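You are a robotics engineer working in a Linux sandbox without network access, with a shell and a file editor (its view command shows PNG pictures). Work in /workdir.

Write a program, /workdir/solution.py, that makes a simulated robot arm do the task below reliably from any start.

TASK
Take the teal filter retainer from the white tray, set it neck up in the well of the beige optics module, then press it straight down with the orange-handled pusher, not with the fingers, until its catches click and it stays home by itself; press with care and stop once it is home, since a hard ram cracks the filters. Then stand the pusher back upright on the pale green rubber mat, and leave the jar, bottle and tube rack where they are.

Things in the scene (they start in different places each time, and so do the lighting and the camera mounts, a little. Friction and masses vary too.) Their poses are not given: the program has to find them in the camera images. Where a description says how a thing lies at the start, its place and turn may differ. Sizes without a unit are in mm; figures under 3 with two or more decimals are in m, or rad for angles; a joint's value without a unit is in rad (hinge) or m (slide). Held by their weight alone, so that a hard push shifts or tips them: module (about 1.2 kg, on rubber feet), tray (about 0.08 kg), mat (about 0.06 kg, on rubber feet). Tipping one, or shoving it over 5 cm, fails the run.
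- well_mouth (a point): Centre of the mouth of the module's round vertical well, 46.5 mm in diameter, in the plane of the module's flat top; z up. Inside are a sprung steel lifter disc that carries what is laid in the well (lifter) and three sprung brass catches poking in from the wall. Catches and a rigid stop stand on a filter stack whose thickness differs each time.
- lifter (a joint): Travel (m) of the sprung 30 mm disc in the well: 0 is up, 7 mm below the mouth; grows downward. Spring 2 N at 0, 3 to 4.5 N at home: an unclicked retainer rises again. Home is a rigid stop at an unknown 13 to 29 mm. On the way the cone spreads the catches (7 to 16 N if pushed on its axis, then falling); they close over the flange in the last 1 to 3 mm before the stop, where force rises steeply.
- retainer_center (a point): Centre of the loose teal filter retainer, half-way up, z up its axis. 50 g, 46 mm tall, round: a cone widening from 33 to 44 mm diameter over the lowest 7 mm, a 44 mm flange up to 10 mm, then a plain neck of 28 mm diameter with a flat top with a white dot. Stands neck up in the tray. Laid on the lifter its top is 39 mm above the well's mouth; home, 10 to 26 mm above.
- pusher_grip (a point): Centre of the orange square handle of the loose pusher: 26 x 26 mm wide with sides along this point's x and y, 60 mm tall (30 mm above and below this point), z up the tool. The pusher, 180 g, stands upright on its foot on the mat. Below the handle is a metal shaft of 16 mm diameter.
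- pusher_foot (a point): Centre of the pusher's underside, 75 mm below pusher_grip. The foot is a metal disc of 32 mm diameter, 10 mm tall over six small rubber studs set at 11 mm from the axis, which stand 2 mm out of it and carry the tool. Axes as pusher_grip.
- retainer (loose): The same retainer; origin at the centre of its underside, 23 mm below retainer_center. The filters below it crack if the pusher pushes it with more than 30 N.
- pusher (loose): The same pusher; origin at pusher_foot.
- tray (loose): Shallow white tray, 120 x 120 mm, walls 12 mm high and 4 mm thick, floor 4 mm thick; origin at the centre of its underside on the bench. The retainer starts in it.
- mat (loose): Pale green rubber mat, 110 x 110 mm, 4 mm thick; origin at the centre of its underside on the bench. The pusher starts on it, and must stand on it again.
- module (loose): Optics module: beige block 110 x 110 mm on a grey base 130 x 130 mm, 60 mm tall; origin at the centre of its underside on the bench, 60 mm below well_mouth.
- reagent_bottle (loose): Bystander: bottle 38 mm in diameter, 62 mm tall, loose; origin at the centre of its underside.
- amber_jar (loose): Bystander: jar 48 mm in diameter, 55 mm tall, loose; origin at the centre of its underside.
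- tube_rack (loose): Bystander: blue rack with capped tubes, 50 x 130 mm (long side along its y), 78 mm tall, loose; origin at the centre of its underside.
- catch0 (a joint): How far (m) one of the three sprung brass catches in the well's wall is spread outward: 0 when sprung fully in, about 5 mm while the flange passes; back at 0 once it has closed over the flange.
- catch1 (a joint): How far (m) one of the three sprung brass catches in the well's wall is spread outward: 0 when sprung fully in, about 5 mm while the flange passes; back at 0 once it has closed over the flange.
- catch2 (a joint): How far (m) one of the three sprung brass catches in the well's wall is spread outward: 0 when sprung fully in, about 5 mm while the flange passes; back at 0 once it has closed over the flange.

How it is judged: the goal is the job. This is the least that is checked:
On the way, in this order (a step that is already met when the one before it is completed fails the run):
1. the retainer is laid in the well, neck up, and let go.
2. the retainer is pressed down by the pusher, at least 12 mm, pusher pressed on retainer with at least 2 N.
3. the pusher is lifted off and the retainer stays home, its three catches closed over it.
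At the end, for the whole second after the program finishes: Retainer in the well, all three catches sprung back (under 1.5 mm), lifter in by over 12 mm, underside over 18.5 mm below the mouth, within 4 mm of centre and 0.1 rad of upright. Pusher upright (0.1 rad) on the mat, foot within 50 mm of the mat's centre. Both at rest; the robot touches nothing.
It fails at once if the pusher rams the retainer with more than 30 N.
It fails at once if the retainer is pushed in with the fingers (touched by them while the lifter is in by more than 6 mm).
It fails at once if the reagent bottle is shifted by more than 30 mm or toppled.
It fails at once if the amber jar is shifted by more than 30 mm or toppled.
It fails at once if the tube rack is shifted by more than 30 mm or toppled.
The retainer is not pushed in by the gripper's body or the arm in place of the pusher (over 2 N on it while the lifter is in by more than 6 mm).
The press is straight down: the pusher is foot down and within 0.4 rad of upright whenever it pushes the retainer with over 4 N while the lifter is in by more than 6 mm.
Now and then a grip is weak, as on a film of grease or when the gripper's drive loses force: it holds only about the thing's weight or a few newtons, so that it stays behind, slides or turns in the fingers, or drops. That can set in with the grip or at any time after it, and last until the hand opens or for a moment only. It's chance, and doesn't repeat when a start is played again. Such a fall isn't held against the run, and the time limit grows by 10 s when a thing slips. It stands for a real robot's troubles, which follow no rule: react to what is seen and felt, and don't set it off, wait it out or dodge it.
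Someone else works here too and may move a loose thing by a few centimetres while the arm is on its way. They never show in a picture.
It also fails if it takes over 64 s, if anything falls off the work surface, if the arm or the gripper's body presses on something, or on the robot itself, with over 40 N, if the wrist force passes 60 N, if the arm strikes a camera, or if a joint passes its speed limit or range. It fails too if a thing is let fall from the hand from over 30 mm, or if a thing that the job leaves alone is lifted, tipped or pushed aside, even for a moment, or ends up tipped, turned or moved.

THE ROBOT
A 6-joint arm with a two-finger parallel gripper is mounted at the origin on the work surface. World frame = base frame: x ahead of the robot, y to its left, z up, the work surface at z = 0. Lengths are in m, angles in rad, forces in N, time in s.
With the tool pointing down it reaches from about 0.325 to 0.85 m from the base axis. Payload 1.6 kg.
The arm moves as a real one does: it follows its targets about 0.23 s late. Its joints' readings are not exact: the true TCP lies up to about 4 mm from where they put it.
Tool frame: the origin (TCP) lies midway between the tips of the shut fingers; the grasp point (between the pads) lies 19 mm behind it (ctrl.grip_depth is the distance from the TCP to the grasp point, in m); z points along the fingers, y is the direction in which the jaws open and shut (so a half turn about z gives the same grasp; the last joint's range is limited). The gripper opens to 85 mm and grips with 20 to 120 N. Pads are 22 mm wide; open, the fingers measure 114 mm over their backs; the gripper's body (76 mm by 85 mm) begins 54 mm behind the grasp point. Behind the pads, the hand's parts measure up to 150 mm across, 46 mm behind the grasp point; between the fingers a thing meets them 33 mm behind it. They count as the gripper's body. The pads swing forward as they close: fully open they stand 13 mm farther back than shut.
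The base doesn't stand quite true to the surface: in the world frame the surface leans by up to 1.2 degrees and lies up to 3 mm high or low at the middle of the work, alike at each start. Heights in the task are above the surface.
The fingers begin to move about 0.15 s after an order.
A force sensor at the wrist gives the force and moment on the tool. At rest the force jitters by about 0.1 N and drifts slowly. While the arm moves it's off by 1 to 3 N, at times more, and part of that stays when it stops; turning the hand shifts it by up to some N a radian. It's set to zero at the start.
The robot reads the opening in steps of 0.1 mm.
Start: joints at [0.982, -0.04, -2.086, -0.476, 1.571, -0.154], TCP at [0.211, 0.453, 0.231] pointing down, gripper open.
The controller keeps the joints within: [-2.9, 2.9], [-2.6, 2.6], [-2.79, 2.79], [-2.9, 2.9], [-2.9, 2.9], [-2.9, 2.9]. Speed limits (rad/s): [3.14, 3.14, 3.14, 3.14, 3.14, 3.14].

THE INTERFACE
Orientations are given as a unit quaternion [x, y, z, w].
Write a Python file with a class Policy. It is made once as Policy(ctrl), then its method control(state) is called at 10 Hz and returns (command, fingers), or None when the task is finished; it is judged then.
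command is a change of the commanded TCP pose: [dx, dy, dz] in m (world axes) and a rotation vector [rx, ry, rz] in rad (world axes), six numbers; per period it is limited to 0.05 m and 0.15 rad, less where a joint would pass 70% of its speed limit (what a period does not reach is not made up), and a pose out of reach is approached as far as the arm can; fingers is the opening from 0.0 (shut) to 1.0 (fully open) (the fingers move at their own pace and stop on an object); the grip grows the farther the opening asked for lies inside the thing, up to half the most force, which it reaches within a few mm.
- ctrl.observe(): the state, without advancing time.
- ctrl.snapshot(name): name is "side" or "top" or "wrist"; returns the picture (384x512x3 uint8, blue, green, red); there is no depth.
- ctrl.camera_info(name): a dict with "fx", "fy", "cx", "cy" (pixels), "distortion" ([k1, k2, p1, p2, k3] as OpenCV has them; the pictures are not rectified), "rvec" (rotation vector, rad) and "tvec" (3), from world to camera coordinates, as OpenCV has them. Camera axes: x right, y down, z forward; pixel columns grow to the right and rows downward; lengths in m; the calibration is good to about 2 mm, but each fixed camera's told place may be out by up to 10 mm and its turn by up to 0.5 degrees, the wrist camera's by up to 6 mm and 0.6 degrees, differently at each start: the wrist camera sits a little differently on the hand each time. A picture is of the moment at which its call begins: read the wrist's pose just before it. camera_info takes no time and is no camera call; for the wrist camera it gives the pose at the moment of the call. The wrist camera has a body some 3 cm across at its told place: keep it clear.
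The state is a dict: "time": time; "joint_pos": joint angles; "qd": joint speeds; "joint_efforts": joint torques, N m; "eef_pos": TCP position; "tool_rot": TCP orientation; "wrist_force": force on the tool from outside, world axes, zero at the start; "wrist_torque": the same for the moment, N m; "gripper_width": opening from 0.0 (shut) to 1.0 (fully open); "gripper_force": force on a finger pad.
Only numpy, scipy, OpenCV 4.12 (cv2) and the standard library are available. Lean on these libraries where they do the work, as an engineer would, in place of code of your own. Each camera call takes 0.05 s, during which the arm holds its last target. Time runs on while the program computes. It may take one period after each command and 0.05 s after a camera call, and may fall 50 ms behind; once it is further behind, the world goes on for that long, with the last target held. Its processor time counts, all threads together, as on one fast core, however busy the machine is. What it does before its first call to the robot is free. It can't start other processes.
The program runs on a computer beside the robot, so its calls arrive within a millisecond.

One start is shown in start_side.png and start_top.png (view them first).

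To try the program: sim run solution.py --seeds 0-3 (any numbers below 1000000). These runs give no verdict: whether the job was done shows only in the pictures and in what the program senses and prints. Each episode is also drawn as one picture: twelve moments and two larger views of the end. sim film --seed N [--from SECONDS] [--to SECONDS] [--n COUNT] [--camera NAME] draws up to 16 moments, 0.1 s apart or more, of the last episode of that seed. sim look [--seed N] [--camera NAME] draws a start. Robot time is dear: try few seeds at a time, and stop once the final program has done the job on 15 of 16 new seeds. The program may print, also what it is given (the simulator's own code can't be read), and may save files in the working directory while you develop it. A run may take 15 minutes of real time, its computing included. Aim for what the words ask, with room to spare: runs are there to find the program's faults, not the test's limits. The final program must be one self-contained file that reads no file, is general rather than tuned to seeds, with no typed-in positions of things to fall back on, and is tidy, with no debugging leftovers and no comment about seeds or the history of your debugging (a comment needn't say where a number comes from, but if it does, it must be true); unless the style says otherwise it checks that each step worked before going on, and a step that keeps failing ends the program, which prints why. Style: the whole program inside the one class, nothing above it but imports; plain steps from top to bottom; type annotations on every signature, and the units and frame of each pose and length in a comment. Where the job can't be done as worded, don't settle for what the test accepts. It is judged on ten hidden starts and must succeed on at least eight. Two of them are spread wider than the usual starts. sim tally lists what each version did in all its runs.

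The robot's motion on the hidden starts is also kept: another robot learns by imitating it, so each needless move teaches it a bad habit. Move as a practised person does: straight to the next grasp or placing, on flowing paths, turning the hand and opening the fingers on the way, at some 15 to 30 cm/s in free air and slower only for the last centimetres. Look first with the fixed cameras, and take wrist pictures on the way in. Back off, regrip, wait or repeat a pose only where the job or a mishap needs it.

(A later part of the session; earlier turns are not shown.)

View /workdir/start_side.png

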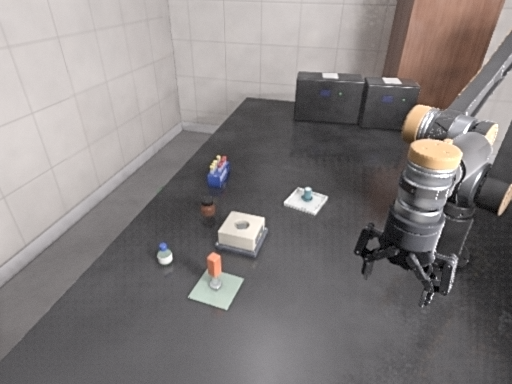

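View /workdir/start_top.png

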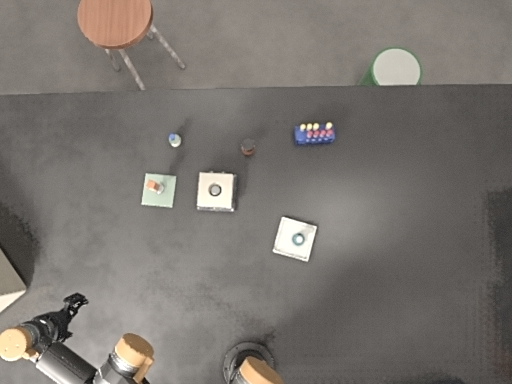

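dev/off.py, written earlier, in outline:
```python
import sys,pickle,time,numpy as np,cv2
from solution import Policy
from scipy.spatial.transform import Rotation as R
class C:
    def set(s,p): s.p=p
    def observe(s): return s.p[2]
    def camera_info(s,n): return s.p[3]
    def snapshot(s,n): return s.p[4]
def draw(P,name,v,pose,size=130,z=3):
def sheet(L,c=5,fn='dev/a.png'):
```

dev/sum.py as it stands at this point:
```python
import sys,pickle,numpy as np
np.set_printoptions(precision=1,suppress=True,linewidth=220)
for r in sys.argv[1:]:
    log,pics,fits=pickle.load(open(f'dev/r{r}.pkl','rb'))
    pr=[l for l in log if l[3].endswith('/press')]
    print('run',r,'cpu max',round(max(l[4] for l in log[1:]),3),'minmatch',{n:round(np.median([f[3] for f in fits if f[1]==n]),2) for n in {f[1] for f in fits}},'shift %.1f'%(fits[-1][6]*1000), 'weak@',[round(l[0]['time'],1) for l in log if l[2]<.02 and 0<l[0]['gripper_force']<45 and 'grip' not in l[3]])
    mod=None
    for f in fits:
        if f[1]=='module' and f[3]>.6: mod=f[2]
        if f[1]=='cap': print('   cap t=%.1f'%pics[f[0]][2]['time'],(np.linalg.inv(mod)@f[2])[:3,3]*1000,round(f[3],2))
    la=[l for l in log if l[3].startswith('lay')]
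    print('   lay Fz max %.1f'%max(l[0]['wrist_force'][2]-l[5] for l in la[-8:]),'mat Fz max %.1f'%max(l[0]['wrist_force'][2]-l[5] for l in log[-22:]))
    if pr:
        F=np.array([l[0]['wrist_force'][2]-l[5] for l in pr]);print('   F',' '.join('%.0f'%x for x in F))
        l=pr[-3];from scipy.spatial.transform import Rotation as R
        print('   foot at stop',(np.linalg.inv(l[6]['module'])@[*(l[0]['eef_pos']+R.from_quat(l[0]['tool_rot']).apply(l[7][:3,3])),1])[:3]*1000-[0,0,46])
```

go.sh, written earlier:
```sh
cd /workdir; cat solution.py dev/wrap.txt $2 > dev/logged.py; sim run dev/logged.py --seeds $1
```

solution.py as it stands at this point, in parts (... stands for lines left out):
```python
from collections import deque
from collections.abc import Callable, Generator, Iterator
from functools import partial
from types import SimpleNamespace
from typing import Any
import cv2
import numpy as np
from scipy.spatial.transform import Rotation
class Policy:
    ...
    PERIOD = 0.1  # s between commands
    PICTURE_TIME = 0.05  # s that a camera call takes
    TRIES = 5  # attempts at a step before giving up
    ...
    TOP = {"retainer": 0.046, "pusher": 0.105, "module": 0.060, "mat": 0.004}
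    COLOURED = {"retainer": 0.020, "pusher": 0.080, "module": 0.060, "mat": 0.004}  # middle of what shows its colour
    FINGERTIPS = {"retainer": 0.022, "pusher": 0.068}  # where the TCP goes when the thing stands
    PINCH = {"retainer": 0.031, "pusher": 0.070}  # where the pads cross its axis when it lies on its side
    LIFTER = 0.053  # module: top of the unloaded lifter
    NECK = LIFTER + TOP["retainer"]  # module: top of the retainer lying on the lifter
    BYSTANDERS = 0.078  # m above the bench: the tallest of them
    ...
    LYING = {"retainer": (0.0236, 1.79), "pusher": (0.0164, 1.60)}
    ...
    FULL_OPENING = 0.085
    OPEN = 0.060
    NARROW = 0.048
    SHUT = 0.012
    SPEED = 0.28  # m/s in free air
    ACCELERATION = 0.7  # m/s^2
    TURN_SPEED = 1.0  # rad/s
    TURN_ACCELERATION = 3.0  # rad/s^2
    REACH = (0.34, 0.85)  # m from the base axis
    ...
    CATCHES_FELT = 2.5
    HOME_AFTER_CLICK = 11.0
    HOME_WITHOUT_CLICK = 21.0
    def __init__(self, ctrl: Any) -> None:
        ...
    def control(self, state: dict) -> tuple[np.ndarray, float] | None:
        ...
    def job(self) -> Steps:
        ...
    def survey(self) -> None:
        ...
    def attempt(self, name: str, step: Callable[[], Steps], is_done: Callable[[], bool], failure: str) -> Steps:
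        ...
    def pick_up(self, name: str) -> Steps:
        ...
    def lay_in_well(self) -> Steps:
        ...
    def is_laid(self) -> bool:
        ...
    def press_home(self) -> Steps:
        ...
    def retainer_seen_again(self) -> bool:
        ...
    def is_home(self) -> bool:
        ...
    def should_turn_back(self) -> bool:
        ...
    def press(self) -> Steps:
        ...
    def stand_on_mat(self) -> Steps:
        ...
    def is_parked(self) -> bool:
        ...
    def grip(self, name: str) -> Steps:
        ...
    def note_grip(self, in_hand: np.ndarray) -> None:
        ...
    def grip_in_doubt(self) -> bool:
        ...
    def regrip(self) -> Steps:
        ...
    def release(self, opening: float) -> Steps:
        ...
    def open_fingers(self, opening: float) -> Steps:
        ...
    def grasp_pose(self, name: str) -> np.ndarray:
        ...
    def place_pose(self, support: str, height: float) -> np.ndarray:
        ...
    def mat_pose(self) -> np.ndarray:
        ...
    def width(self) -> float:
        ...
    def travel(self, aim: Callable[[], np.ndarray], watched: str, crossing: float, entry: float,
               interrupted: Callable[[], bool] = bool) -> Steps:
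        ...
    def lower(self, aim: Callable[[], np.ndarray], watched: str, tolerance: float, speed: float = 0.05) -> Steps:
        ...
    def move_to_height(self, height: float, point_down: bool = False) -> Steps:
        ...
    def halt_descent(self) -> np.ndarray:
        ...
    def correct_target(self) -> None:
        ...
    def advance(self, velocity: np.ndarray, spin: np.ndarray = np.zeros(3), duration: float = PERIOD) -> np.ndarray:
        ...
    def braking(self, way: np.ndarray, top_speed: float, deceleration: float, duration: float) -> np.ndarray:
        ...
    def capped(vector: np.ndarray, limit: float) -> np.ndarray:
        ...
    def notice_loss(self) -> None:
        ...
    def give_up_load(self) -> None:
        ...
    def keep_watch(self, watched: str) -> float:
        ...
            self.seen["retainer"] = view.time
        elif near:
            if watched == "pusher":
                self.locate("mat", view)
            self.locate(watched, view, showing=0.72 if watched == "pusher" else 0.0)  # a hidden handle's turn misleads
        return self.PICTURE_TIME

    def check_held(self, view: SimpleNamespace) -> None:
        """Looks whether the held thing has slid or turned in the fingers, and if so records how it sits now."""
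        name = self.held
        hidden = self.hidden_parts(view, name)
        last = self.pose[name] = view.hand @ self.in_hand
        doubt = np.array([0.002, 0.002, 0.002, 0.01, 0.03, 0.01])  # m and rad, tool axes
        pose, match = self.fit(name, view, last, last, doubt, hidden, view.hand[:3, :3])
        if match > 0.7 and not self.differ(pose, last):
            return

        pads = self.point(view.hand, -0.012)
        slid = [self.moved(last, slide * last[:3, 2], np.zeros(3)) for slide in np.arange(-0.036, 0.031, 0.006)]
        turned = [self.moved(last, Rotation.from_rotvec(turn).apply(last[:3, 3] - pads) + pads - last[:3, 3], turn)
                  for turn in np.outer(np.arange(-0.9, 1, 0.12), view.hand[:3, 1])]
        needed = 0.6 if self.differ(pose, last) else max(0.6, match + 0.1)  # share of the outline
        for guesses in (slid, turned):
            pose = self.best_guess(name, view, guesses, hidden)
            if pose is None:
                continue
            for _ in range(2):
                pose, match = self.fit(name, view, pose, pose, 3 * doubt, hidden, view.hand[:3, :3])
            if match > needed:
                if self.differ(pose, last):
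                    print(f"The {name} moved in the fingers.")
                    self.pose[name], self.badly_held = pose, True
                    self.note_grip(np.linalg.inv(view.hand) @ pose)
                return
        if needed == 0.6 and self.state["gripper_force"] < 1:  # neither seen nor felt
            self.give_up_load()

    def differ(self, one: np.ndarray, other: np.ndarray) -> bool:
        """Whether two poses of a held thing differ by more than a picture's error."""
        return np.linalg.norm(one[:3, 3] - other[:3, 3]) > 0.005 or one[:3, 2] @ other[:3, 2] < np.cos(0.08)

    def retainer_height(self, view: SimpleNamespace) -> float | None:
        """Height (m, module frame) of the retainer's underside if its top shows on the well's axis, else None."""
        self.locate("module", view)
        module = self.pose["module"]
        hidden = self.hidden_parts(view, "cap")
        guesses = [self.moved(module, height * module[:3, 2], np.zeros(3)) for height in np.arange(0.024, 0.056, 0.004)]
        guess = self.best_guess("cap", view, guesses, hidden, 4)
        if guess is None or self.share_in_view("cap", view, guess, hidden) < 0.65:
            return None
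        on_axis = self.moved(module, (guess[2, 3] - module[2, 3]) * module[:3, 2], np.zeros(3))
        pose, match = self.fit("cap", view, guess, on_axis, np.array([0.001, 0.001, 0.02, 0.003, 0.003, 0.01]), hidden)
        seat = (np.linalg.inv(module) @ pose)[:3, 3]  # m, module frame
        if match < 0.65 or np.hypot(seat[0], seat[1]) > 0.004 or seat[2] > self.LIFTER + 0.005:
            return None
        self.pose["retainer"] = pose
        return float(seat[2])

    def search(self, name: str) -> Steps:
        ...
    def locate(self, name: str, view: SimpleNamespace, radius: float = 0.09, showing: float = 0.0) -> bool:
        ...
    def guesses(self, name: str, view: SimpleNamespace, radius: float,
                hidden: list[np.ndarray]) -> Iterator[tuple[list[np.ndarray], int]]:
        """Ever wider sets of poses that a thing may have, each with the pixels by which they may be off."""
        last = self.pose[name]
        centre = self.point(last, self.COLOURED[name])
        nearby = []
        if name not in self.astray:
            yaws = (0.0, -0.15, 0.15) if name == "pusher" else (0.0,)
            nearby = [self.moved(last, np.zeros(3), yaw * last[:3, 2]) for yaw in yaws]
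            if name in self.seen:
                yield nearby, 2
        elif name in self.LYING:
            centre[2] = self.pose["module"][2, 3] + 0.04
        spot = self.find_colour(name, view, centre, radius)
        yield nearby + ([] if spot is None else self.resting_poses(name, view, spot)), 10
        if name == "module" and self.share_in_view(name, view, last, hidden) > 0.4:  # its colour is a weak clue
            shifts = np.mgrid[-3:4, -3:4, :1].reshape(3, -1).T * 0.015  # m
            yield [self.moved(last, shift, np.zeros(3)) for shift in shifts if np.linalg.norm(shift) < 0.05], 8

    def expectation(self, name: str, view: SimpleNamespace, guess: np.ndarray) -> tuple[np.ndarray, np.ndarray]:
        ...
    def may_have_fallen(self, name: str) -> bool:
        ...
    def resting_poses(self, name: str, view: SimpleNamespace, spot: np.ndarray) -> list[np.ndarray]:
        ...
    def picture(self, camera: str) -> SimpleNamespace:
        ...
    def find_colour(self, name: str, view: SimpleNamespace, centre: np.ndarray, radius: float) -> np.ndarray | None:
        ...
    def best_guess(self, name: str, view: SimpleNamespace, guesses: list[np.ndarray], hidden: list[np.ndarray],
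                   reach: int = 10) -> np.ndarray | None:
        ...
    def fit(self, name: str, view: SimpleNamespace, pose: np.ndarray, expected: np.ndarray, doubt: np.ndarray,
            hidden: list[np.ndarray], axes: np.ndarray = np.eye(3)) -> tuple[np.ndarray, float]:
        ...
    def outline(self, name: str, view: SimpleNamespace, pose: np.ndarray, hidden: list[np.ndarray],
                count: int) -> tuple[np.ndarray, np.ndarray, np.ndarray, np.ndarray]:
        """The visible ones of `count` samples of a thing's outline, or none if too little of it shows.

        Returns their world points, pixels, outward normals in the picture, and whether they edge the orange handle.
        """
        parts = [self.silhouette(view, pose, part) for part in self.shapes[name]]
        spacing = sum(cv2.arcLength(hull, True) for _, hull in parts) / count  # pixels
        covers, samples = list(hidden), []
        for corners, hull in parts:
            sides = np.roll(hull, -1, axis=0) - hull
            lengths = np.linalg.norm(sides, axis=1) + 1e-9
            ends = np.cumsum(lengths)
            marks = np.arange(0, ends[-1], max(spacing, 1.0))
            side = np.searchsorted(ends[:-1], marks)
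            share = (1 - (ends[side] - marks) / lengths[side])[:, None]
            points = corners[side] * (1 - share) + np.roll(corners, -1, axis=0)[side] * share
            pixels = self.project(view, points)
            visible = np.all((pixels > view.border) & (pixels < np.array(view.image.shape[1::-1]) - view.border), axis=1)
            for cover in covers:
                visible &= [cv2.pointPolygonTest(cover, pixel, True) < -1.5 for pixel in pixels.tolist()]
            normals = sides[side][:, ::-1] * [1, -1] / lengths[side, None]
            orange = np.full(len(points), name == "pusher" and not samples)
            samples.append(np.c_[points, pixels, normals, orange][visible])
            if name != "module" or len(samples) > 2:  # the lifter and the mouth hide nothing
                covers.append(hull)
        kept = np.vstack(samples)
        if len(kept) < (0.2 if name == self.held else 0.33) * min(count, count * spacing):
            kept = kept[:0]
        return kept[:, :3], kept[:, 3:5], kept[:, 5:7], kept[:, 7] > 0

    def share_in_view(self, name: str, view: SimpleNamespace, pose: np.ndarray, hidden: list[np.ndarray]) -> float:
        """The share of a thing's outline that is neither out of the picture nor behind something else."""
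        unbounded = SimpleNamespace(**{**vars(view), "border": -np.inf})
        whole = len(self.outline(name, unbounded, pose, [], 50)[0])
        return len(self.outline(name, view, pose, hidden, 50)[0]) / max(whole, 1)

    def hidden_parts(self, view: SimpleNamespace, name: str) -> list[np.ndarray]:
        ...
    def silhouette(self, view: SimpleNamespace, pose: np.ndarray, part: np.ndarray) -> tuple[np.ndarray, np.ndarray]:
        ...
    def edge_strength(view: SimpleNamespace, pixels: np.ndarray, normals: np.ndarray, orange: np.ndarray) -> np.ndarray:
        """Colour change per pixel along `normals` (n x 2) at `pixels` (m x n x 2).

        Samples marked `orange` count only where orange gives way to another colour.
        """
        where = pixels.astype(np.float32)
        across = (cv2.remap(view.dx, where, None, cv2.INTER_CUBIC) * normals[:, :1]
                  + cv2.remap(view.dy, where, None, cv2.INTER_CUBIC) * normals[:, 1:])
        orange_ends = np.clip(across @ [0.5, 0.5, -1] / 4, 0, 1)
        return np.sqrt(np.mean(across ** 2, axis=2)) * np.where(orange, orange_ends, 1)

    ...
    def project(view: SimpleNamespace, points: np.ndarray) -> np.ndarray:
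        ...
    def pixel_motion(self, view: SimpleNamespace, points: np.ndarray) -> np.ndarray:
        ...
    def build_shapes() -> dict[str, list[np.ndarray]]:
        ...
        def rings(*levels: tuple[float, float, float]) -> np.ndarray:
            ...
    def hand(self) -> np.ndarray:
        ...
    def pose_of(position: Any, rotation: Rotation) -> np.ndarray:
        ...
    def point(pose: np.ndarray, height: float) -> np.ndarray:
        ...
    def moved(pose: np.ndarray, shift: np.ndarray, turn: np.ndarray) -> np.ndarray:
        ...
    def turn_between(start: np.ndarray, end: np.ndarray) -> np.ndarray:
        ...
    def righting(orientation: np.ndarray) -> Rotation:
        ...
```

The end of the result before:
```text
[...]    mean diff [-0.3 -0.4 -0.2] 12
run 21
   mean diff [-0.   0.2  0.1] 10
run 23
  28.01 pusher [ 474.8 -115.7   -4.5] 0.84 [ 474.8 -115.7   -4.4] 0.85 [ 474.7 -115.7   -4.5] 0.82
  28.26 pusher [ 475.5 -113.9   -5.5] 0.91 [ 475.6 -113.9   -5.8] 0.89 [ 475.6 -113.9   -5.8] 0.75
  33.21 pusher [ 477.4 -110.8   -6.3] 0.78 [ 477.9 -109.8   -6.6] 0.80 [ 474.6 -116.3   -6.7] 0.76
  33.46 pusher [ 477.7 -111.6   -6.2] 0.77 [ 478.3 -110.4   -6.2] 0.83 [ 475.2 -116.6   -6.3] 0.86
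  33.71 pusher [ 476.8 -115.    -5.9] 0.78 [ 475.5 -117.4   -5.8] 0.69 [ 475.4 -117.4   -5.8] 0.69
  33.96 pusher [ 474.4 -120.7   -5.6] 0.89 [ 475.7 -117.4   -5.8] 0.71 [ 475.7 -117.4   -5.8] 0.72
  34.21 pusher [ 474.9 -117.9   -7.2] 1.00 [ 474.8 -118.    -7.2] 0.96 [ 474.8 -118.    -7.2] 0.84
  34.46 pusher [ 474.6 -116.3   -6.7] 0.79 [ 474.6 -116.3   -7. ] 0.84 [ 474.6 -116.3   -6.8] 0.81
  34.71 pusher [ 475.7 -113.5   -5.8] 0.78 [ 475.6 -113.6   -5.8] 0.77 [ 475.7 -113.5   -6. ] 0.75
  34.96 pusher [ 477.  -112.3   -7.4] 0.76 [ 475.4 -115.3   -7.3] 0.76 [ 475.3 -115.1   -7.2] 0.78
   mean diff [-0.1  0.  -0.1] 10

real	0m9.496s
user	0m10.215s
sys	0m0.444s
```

```bash
cd /workdir; cat > dev/m6.py <<'E'
import sys;sys.path.insert(0,'dev')
from off import *
L=[]
for r,T in ((6,9.42),(7,6.5),(11,5.36),(10,12.85)):
    log,pics,fits=pickle.load(open(f'dev/r{r}.pkl','rb'));c=C();c.set(pics[0]);P=Policy(c)
    k,n,pose,*_=[f for f in fits if f[1]=='module' and abs(pics[f[0]][2]['time']-T)<.02][0];c.set(pics[k]);v=P.picture('wrist')
    sp=P.find_colour('module',v,P.point(pose,.06),.09);print(r,None if sp is None else (sp-pose[:3,3])*1000,v.white_balance.tolist())
    u=P.project(v,(pose@[.04,0,.06,1])[None,:3])[0].astype(int);u2=P.project(v,(pose@[-.04,0,.06,1])[None,:3])[0].astype(int);print(v.image[u[1],u[0]]*v.white_balance,v.image[u2[1],u2[0]]*v.white_balance);L.append(pics[k][4])
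sheet(L,2)
E
python3 dev/m6.py
```

View /workdir/dev/a.png

```text
6 [-45.2 -24.   60. ] [1.0, 1.0101009607315063, 0.9900990128517151]
[222.  240.4 240.6] [55.  70.7 99. ]
7 [ 2.5 -3.  60. ] [0.9925926327705383, 1.0037453174591064, 1.0037453174591064]
[199.5 216.8 223.8] [12.9 12.   9. ]
11 [-15.3 -72.3  60. ] [1.0, 1.0, 1.0]
[74. 73. 73.] [203. 214. 218.]
10 [-57.3  26.6  60. ] [1.0080320835113525, 1.0080320835113525, 0.9843136668205261]
[204.6 219.8 221.5] [179.4 181.4 175.2]
```

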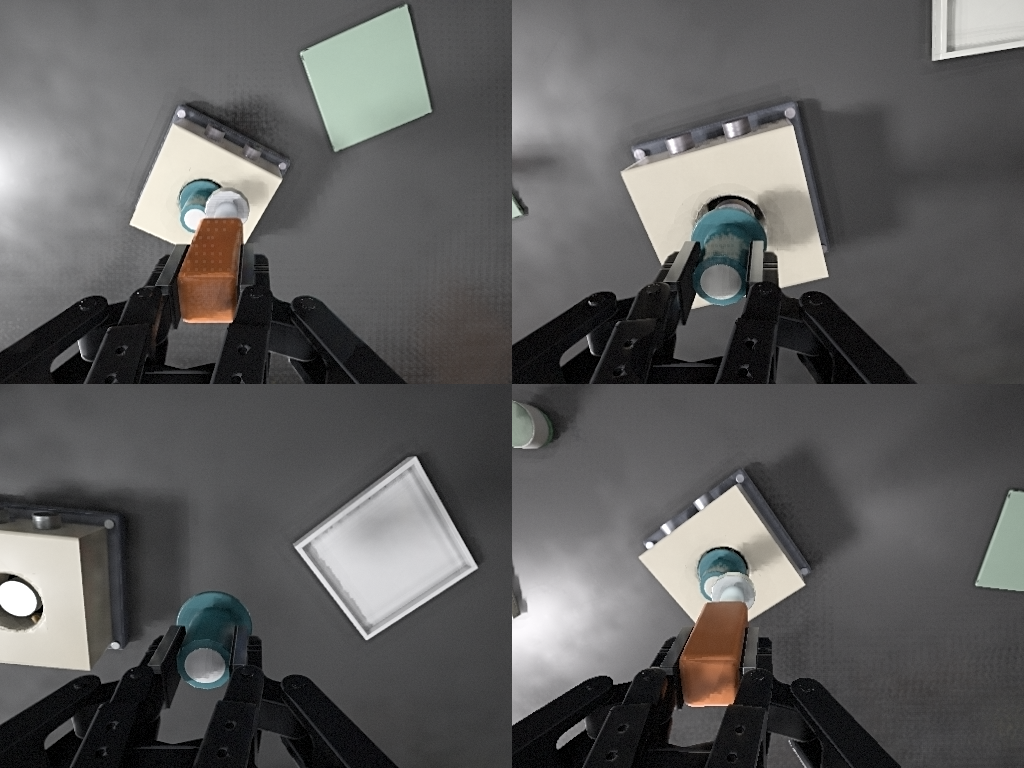

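```bash
cd /workdir; python3 - <<'E'
s=open('solution.py').read()
def rep(a,b):
    global s
    assert s.count(a)==1,(s.count(a),a); s=s.replace(a,b)
rep("""            shifts = np.mgrid[-3:4, -3:4, :1].reshape(3, -1).T * 0.015  # m
            yield [self.moved(last, shift, np.zeros(3)) for shift in shifts if np.linalg.norm(shift) < 0.05], 8
""","""            shifts = np.mgrid[-2:3, -2:3, :1].reshape(3, -1).T * 0.018  # m
            yield [self.moved(last, shift, yaw * last[:3, 2]) for shift in shifts for yaw in (0.0, -0.14, 0.14)
                   if np.linalg.norm(shift) < 0.045], 12
""")
rep("(0.2 if name == self.held else 0.33)","(0.2 if name == self.held else 0.27)")
rep("""cv2.INTER_CUBIC) * normals[:, :1]
                  + cv2.remap(view.dy, where, None, cv2.INTER_CUBIC) * normals[:, 1:])
        orange_ends = np.clip(across @ [0.5, 0.5, -1] / 4, 0, 1)
        return np.sqrt(np.mean(across ** 2, axis=2)) * np.where(orange, orange_ends, 1)""","""cv2.INTER_CUBIC) * normals[:, :1]
                  + cv2.remap(view.dy, where, None, cv2.INTER_CUBIC) * normals[:, 1:])
        orange_ends = np.clip(across @ [0.5, 0.5, -1] / 4, 0, 1)
        return np.sqrt(np.einsum("mnc,mnc->mn", across, across) / 3) * np.where(orange, orange_ends, 1)""")
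open('solution.py','w').write(s)
E
python3 dev/m5.py | grep -c nan;python3 dev/m5.py | grep nan
cat > dev/m7.py <<'E'
import sys;sys.path.insert(0,'dev')
from off import *
for r,a,b in((21,10.5,17),(15,12,21),(16,15.5,17),(7,0,99),(9,0,99),(23,27,45)):
    log,pics,fits=pickle.load(open(f'dev/r{r}.pkl','rb'));c=C();c.set(pics[0]);P=Policy(c);t=np.array([l[0]['time'] for l in log]);print('run',r);done=set();cur=None
    for k,n,pose,m,held,hand,sh in fits:
        tt=pics[k][2]['time']
        if held!=n or k in done or not a<tt<b: continue
        done.add(k);j=np.searchsorted(t,tt-.06)-1
        if cur!=held: P.in_hand=log[j][7];P.carrying=hand[:3,:3];cur=held
        c.set(pics[k]);P.state=pics[k][2];P.held=held;P.camera_shift=sh;o=P.in_hand;t0=time.time();P.check_held(P.picture('wrist'))
        if P.in_hand is not o or time.time()-t0>.04: print('  ',round(tt,2),P.in_hand[:3,3]*1000,P.in_hand[:2,2]*57,round(time.time()-t0,3))
E
python3 dev/m7.py
inj(){ sed "s/__FAULTS__/$2/" dev/inj.txt > dev/inj_now.txt; bash dev/go.sh $1 dev/inj_now.txt; }
inj 4 "[('press_home\/press',1,25.9,99)]" & inj2(){ sleep 3; sed "s/__FAULTS__/$2/" dev/inj.txt > dev/inj2.txt; cat solution.py dev/wrap.txt dev/inj2.txt > dev/logged2.py; sim run dev/logged2.py --seeds $1; }; inj2 10 "[('stand',.06,29,2)]"; wait
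```

```text
6
  8.92 pusher [450.6 -74.8  -2. ] 1.00 [451.1 -75.1  -1.6] 0.84 [nan nan nan] 0.00
  9.17 pusher [451.7 -75.4  -1.5] 1.00 [452.3 -75.5  -1.2] 0.98 [nan nan nan] 0.33
  4.25 retainer [594.   40.4   2.8] 0.68 [nan nan nan] 0.59 [593.5  36.   -4. ] 0.80
  20.27 pusher [452.2 -76.   -1.2] 1.00 [452.4 -76.   -1. ] 0.96 [nan nan nan] 0.55
  25.77 pusher [452.6 -76.4  -0.6] 1.00 [453.2 -76.4  -0.1] 0.94 [nan nan nan] 0.48
  10.62 retainer [nan nan nan] 0.60 [513.5  64.   -2.5] 0.68 [513.5  64.   -2.4] 0.68
run 21
The pusher moved in the fingers.
   10.6 [ 1.1 -0.1 77.5] [-2.5  0.9] 0.037
   11.35 [ 1.1 -0.1 77.5] [-2.5  0.9] 0.057
   12.3 [ 1.1 -0.1 77.5] [-2.5  0.9] 0.056
   13.05 [ 1.1 -0.1 77.5] [-2.5  0.9] 0.056
   13.6 [ 1.1 -0.1 77.5] [-2.5  0.9] 0.057
   13.85 [ 1.1 -0.1 77.5] [-2.5  0.9] 0.056
   14.1 [ 1.1 -0.1 77.5] [-2.5  0.9] 0.053
   14.35 [ 1.1 -0.1 77.5] [-2.5  0.9] 0.055
   14.6 [ 1.1 -0.1 77.5] [-2.5  0.9] 0.056
   14.85 [ 1.1 -0.1 77.5] [-2.5  0.9] 0.057
   15.1 [ 1.1 -0.1 77.5] [-2.5  0.9] 0.056
run 15
The pusher moved in the fingers.
   20.65 [-2.7  0.5 42. ] [0.6 0.7] 0.034
run 16
The pusher moved in the fingers.
   15.9 [-1.5  0.1 81.7] [-1.1 -0.2] 0.029
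run 7
run 9
   9.6 [-0.9 -0.7 68.9] [0.8 0.4] 0.053
   14.5 [-0.9 -0.7 68.9] [0.8 0.4] 0.052
run 23
seed 4: ran (20.42 s, 0.12 s of it while the program computed)
  peaks (forces smoothed over 0.04 s; joint_speed as a share of its limit): {'wrist_N': 13.39, 'joint_speed': 0.27}
  printed:
    /workdir/dev/r24.pkl
    FAULT ('press_home/press', 1, 25.9, 99)
    inject at 11.28
    Done: the retainer is home and the pusher stands on the mat.
     | 0.0 pick_up/travel lower grip | 4.3 lay_in_well/travel lower open_fingers | 6.8 pick_up/travel lower grip | 9.3 press_home/travel lower press open_fingers move_to_height grip travel | 16.3 stand_on_mat/travel lower open_fingers move_to_height | 19.1 -
seed 4 drawn, picture: /workdir/pics/film_29_4.png
1 run
seed 10: ran (26.12 s, 0.12 s of it while the program computed)
  peaks (forces smoothed over 0.04 s; joint_speed as a share of its limit): {'wrist_N': 15.86, 'joint_speed': 0.47}
  printed:
    /workdir/dev/r25.pkl
    FAULT ('stand', 0.06, 29, 2)
    The pusher moved in the fingers.
    inject at 16.0
    The pusher slipped out of the fingers.
    Done: the retainer is home and the pusher stands on the mat.
     | 0.0 pick_up/travel lower grip | 4.2 lay_in_well/travel lower open_fingers | 6.7 pick_up/travel lower grip | 9.3 press_home/travel lower press travel | 15.3 stand_on_mat/travel | 16.4 search move_to_height search | 17.6 pick_up/travel lower grip | 19.8 stand_on_mat/travel lower open_fingers move_to_height | 24.7 -
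seed 10 drawn, picture: /workdir/pics/film_30_10.png
1 run
```

```bash
cd /workdir; python3 dev/sum.py 25 24; python3 dev/an.py 25 f 9.2 16.2 | grep -v mat; python3 dev/an.py 25 i 14.5 16.1; cp dev/a.png dev/c.png; python3 dev/an.py 9 i 9.3 9.9;  python3 -c "
import cv2,numpy as np
cv2.imwrite('dev/a.png',np.vstack([cv2.imread('dev/c.png'),cv2.imread('dev/a.png')[:390]]))"
```

View /workdir/dev/a.png

```text
run 25 cpu max 0.093 minmatch {'module': np.float64(0.92), 'retainer': np.float64(0.83), 'cap': np.float64(0.99), 'mat': np.float64(1.0), 'pusher': np.float64(0.79)} shift 4.4 weak@ []
   cap t=6.7 [-0.5  0.7 51.4] 0.99
   cap t=15.3 [-0.3  1.1 29.8] 0.99
   lay Fz max 0.9 mat Fz max 2.4
   F -0 -0 0 0 0 -0 -0 0 0 0 1 0 1 2 7 6 5 8 7 9 5 3 -0 0 0 -0 1 2 4 7 10 13 16 16
   foot at stop [ 0.8 -1.4 27.4]
run 24 cpu max 0.138 minmatch {'module': np.float64(0.87), 'retainer': np.float64(0.88), 'cap': np.float64(0.97), 'mat': np.float64(0.99), 'pusher': np.float64(0.75)} shift -0.4 weak@ [11.6, 11.7, 11.8, 11.9, 12.0, 12.1, 12.2, 12.3, 12.4, 12.5, 12.6, 12.7, 12.8, 12.9, 13.0, 13.1, 13.2, 13.3, 13.4, 13.5, 13.6, 13.7, 13.8, 13.9, 14.0, 14.1, 14.2, 14.3, 14.4, 14.5, 14.6]
   cap t=6.8 [-0.4  0.6 48.3] 0.97
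   cap t=16.3 [-0.5  0.3 34.8] 0.96
   lay Fz max 0.6 mat Fz max 2.0
   F 1 1 0 -0 0 0 1 0 1 1 1 1 1 4 8 5 7 9 8 7 8 3 1 -0 0 0 0 2 4 7 11 14 16 2
   foot at stop [ 0.9 -1.5 27.9]
 9.30 pusher   0.79 [422.6 237.5  -3. ] [ 1.1 -0.8 49.1] hand [422.7 235.5  65.7]
 9.55 pusher   0.85 [419.9 236.8  -0.9] [ 1.5 -0.7 49.1] hand [420.7 234.9  67.8] INHAND [-1.8 -1.3 68.7] [1.5 1. ]
 9.80 pusher   0.76 [420.7 235.8  33.8] [ 0.8 -0.4 49.2] hand [421.5 235.2 102.9] INHAND [-0.9 -0.4 69.1] [0.8 0.8]
10.05 pusher   0.81 [436.2 222.1  85.7] [ 0.7 -0.5 49.5] hand [436.6 221.5 154.7] INHAND [-0.7 -0.4 69. ] [0.6 0.7]
10.30 pusher   0.82 [474.4 181.4 112. ] [ 1.3 -0.9 49.4] hand [475.  179.5 180.8] INHAND [-1.7 -1.1 68.8] [1.4 0.9]
10.55 pusher   0.78 [520.3 130.5 113.4] [ 0.4 -0.9 49.4] hand [520.1 129.4 182.8] INHAND [-0.6 -1.1 69.4] [0.4 0.9]
10.55 module   0.99 [574.9  69.5  -3.9] [-0.1 -0.2 70.4] hand [520.1 129.4 182.8]
10.80 pusher   0.79 [556.2  87.5 111.1] [ 1.9 -0.7 49.2] hand [557.5  85.9 180.7] INHAND [-2.3 -0.6 69.5] [2.1 1. ]
10.80 module   1.00 [575.1  69.4  -3.9] [-0.4 -0.4 70.5] hand [557.5  85.9 180.7]
11.05 module   0.81 [575.1  69.4  -3.8] [-0.4 -0.5 70.5] hand [572.3  70.2 172.6]
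14.60 pusher   0.87 [577.4  68.   68.3] [-0.6 -1.1 49.2] hand [576.5  67.4 138.2] INHAND [-0.3 -0.8 69.9] [-0.1  0.9]
14.85 pusher   0.68 [572.7  69.   69.1] [ 1.4 -0.7 49.1] hand [573.5  67.5 139.2] INHAND [-1.6 -0.8 70.1] [1.3 0.8]
14.85 pusher   0.89 [573.5  69.   64.4] [-1.6 -0.2 49.2] hand [573.5  67.5 139.2] INHAND [-0.9 -1.4 74.8] [-1.6  0.3]
14.85 pusher   0.91 [573.5  69.3  63.2] [-2.1 -0.  49.3] hand [573.5  67.5 139.2] INHAND [-1.1 -1.5 76.1] [-2.1  0.2]
14.85 module   0.88 [575.1  69.2  -3.7] [-0.4 -0.5 70.5] hand [573.5  67.5 139.2]
15.10 pusher   0.83 [573.8  69.   88.9] [-2.2  0.1 49.3] hand [573.8  67.5 165. ] INHAND [-0.9 -1.3 76.1] [-2.2  0.1]
15.10 module   0.79 [575.1  69.3  -3.7] [-0.5 -0.5 70.5] hand [573.8  67.5 165. ]
15.35 pusher   0.75 [563.4  84.5 110. ] [-2.2 -0.1 49.1] hand [563.2  82.9 186. ] INHAND [-1.4 -1.3 76. ] [-1.9  0.1]
15.35 module   0.98 [575.1  69.4  -4. ] [-0.4 -0.4 70.5] hand [563.2  82.9 186. ]
15.35 cap      0.99 [573.8  69.3  25.8] [-0.4 -0.4 70.5] hand [563.2  82.9 186. ]
15.60 pusher   0.83 [530.6 129.5 108.4] [-2.6 -0.3 49.3] hand [530.3 127.9 183.4] INHAND [-0.8 -1.4 75. ] [-2.7  0.3]
15.85 pusher   0.86 [494.8 177.2 107.7] [-2.7 -0.1 49.3] hand [494.3 175.7 182.7] INHAND [-0.8 -1.7 75. ] [-2.6  0.3]
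16.10 pusher   0.92 [458.2 227.  101.6] [-2.6 -0.3 49.5] hand [457.8 225.2 176.5] INHAND [-0.9 -1.5 74.9] [-2.5  0.2]
```

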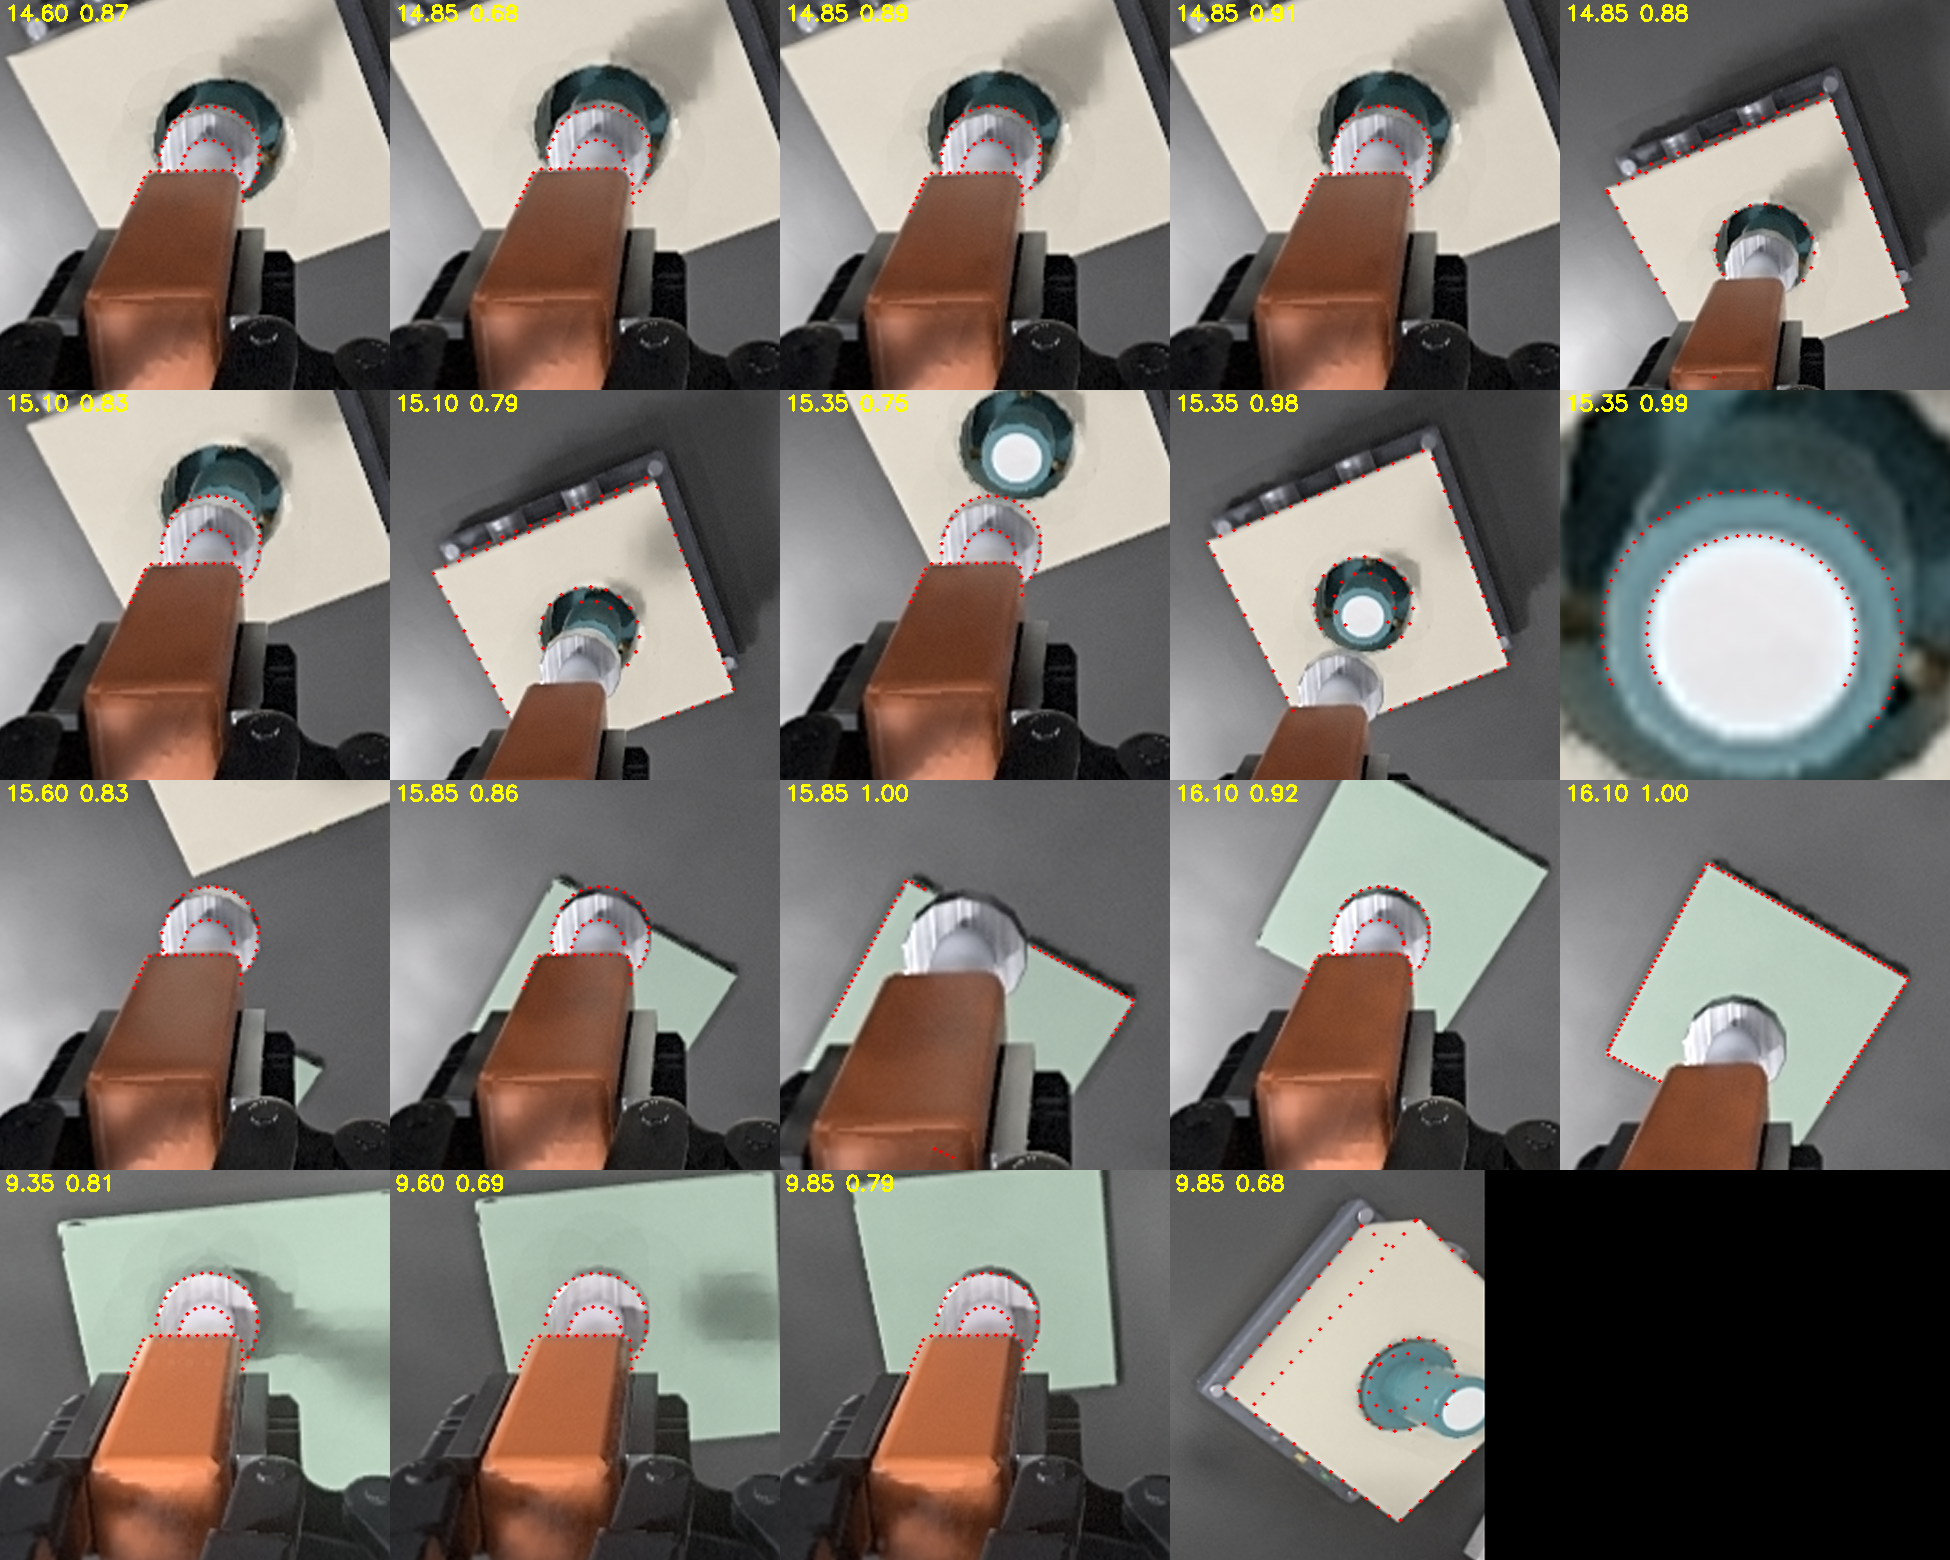

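```bash
cd /workdir; python3 - <<'E'
s=open('solution.py').read()
def between(a,b,new):
    global s
    i=s.index(a);j=s.index(b,i);s=s[:i]+new+s[j:]
between("    def check_held(","    def retainer_height(",'''    def check_held(self, view: SimpleNamespace) -> None:
        """Looks whether the held thing has slid or turned in the fingers, and if so records how it sits now."""
        name = self.held
        hidden = self.hidden_parts(view, name)
        last = self.pose[name] = view.hand @ self.in_hand
        pads = self.point(view.hand, -0.012)
        slid = [self.moved(last, slide * last[:3, 2], np.zeros(3)) for slide in np.arange(-0.036, 0.031, 0.006)]
        turned = [self.moved(last, cv2.Rodrigues(turn)[0] @ (last[:3, 3] - pads) + pads - last[:3, 3], turn)
                  for turn in np.outer(np.arange(-0.9, 1, 0.12), view.hand[:3, 1])]
        doubt = np.array([0.002, 0.003, 0.002, 0.03, 0.03, 0.01])  # m and rad, tool axes
        for guesses, reach in (([last], 0), (slid, 8), (turned, 8)):
            guess = self.best_guess(name, view, guesses, hidden, reach)
            if guess is None:
                continue
            pose, match = self.fit(name, view, guess, guess, doubt, hidden, view.hand[:3, :3])
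            if match < 0.65:
                continue
            if self.outline_shift(name, view, last, pose, hidden) > 2.5:
                print(f"The {name} moved in the fingers.")
                self.pose[name], self.badly_held = pose, True
                self.note_grip(np.linalg.inv(view.hand) @ pose)
            return
        if self.state["gripper_force"] < 1:  # neither seen nor felt
            self.give_up_load()

''')
s=s.replace("    def share_in_view(",'''    def outline_shift(self, name: str, view: SimpleNamespace, before: np.ndarray, after: np.ndarray,
                      hidden: list[np.ndarray]) -> float:
        """Pixels by which the most telling part of a thing's visible outline moves between two poses."""
        points, pixels, normals, _ = self.outline(name, view, after, hidden, 140)
        back = before @ np.linalg.inv(after)
        shifts = np.sum((self.project(view, points @ back[:3, :3].T + back[:3, 3]) - pixels) * normals, axis=1)
        return float(np.percentile(np.abs(shifts), 85)) if len(points) else 0.0

    def share_in_view(''')
open('solution.py','w').write(s)
E
sed -i 's/for r,a,b in(.*/for r,a,b in((21,10.5,17),(15,12,21),(16,15.5,17),(25,0,16),(24,0,15),(23,27,45),*[(r,0,99) for r in (2,3,5,6,7,8,9,10,11)]):/; s/P.check_held(P.picture(.wrist.))/P.check_held(P.picture("wrist"))/' dev/m7.py
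python3 - <<'E'
s=open('/workdir/dev/m7.py').read()
s=s.replace("c=C();c.set(pics[0]);P=Policy(c);","c=C();c.set(pics[0]);P=Policy(c);SH=[];P.outline_shift=lambda *a:(SH.append(Policy.outline_shift(P,*a)),SH[-1])[1];")
s=s.replace("if cur!=held:","if cur!=held or log[j][3].endswith('grip'):")
s+="    print('   shifts',np.sort(SH)[-4:])\n"
open('/workdir/dev/m7.py','w').write(s)
E
python3 dev/m7.py
```

```text
run 21
The pusher moved in the fingers.
   10.6 [ 1.1  0.2 75. ] [-1.2  1.3] 0.036
   11.35 [ 1.1  0.2 75. ] [-1.2  1.3] 0.073
   12.3 [ 1.1  0.2 75. ] [-1.2  1.3] 0.074
   13.05 [ 1.1  0.2 75. ] [-1.2  1.3] 0.072
   13.6 [ 1.1  0.2 75. ] [-1.2  1.3] 0.073
   13.85 [ 1.1  0.2 75. ] [-1.2  1.3] 0.074
   14.1 [ 1.1  0.2 75. ] [-1.2  1.3] 0.073
   14.35 [ 1.1  0.2 75. ] [-1.2  1.3] 0.065
   14.6 [ 1.1  0.2 75. ] [-1.2  1.3] 0.045
   14.85 [ 1.1  0.2 75. ] [-1.2  1.3] 0.047
   15.1 [ 1.1  0.2 75. ] [-1.2  1.3] 0.047
   shifts [9.3]
run 15
The pusher moved in the fingers.
   20.65 [-1.7  0.8 38.8] [1.4 0.6] 0.032
   shifts [24.9]
run 16
The pusher moved in the fingers.
   15.9 [-1.8  0.1 75.8] [2.  0.9] 0.026
   shifts [0.7 1.1 1.3 8.4]
run 25
   shifts [2.3 2.3 2.3 2.3]
run 24
The pusher moved in the fingers.
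   10.38 [-0.7 -0.7 69. ] [1.1 2.4] 0.012
   shifts [1.6 1.7 2.2 2.6]
run 23
   shifts [2.3 2.3 2.4 2.4]
run 2
   shifts [1.7 1.8 1.8 2. ]
run 3
The pusher moved in the fingers.
   18.0 [-1.2  0.2 68.9] [0.7 1.7] 0.02
   shifts [1.7 2.4 2.4 2.7]
run 5
   shifts [2.  2.  2.1 2.2]
run 6
The pusher moved in the fingers.
   14.37 [-0.9 -0.1 68.9] [0.6 1.8] 0.013
   shifts [1.6 2.4 2.5 2.7]
run 7
The pusher moved in the fingers.
   11.15 [-0.5  0.4 69.6] [0.3 1.2] 0.013
   shifts [1.1 1.2 1.3 2.6]
run 8
The pusher moved in the fingers.
   9.85 [ 1.2  0.1 69.2] [0.1 0.9] 0.012
   shifts [0.7 1.  1.1 4.1]
run 9
The pusher moved in the fingers.
   14.75 [ 0.1 -0.1 69.4] [-0.2  1.7] 0.012
   shifts [1.5 2.2 2.4 2.6]
run 10
The pusher moved in the fingers.
   9.0 [-1.1  0.8 68.8] [0.7 0.9] 0.013
The pusher moved in the fingers.
   9.25 [ -2.9   0.7 104.5] [0.6 0.7] 0.026
The pusher moved in the fingers.
   11.1 [-4.7 -1.6 79.2] [0.4 1. ] 0.03
The pusher moved in the fingers.
   11.6 [ 0.2  0.2 69.3] [-0.2  1.4] 0.027
   shifts [ 2.5  3.9 20.7 35.5]
run 11
The pusher moved in the fingers.
   10.11 [-1.3  0.7 69.2] [1.  1.1] 0.011
   shifts [1.3 1.4 1.4 2.7]
```

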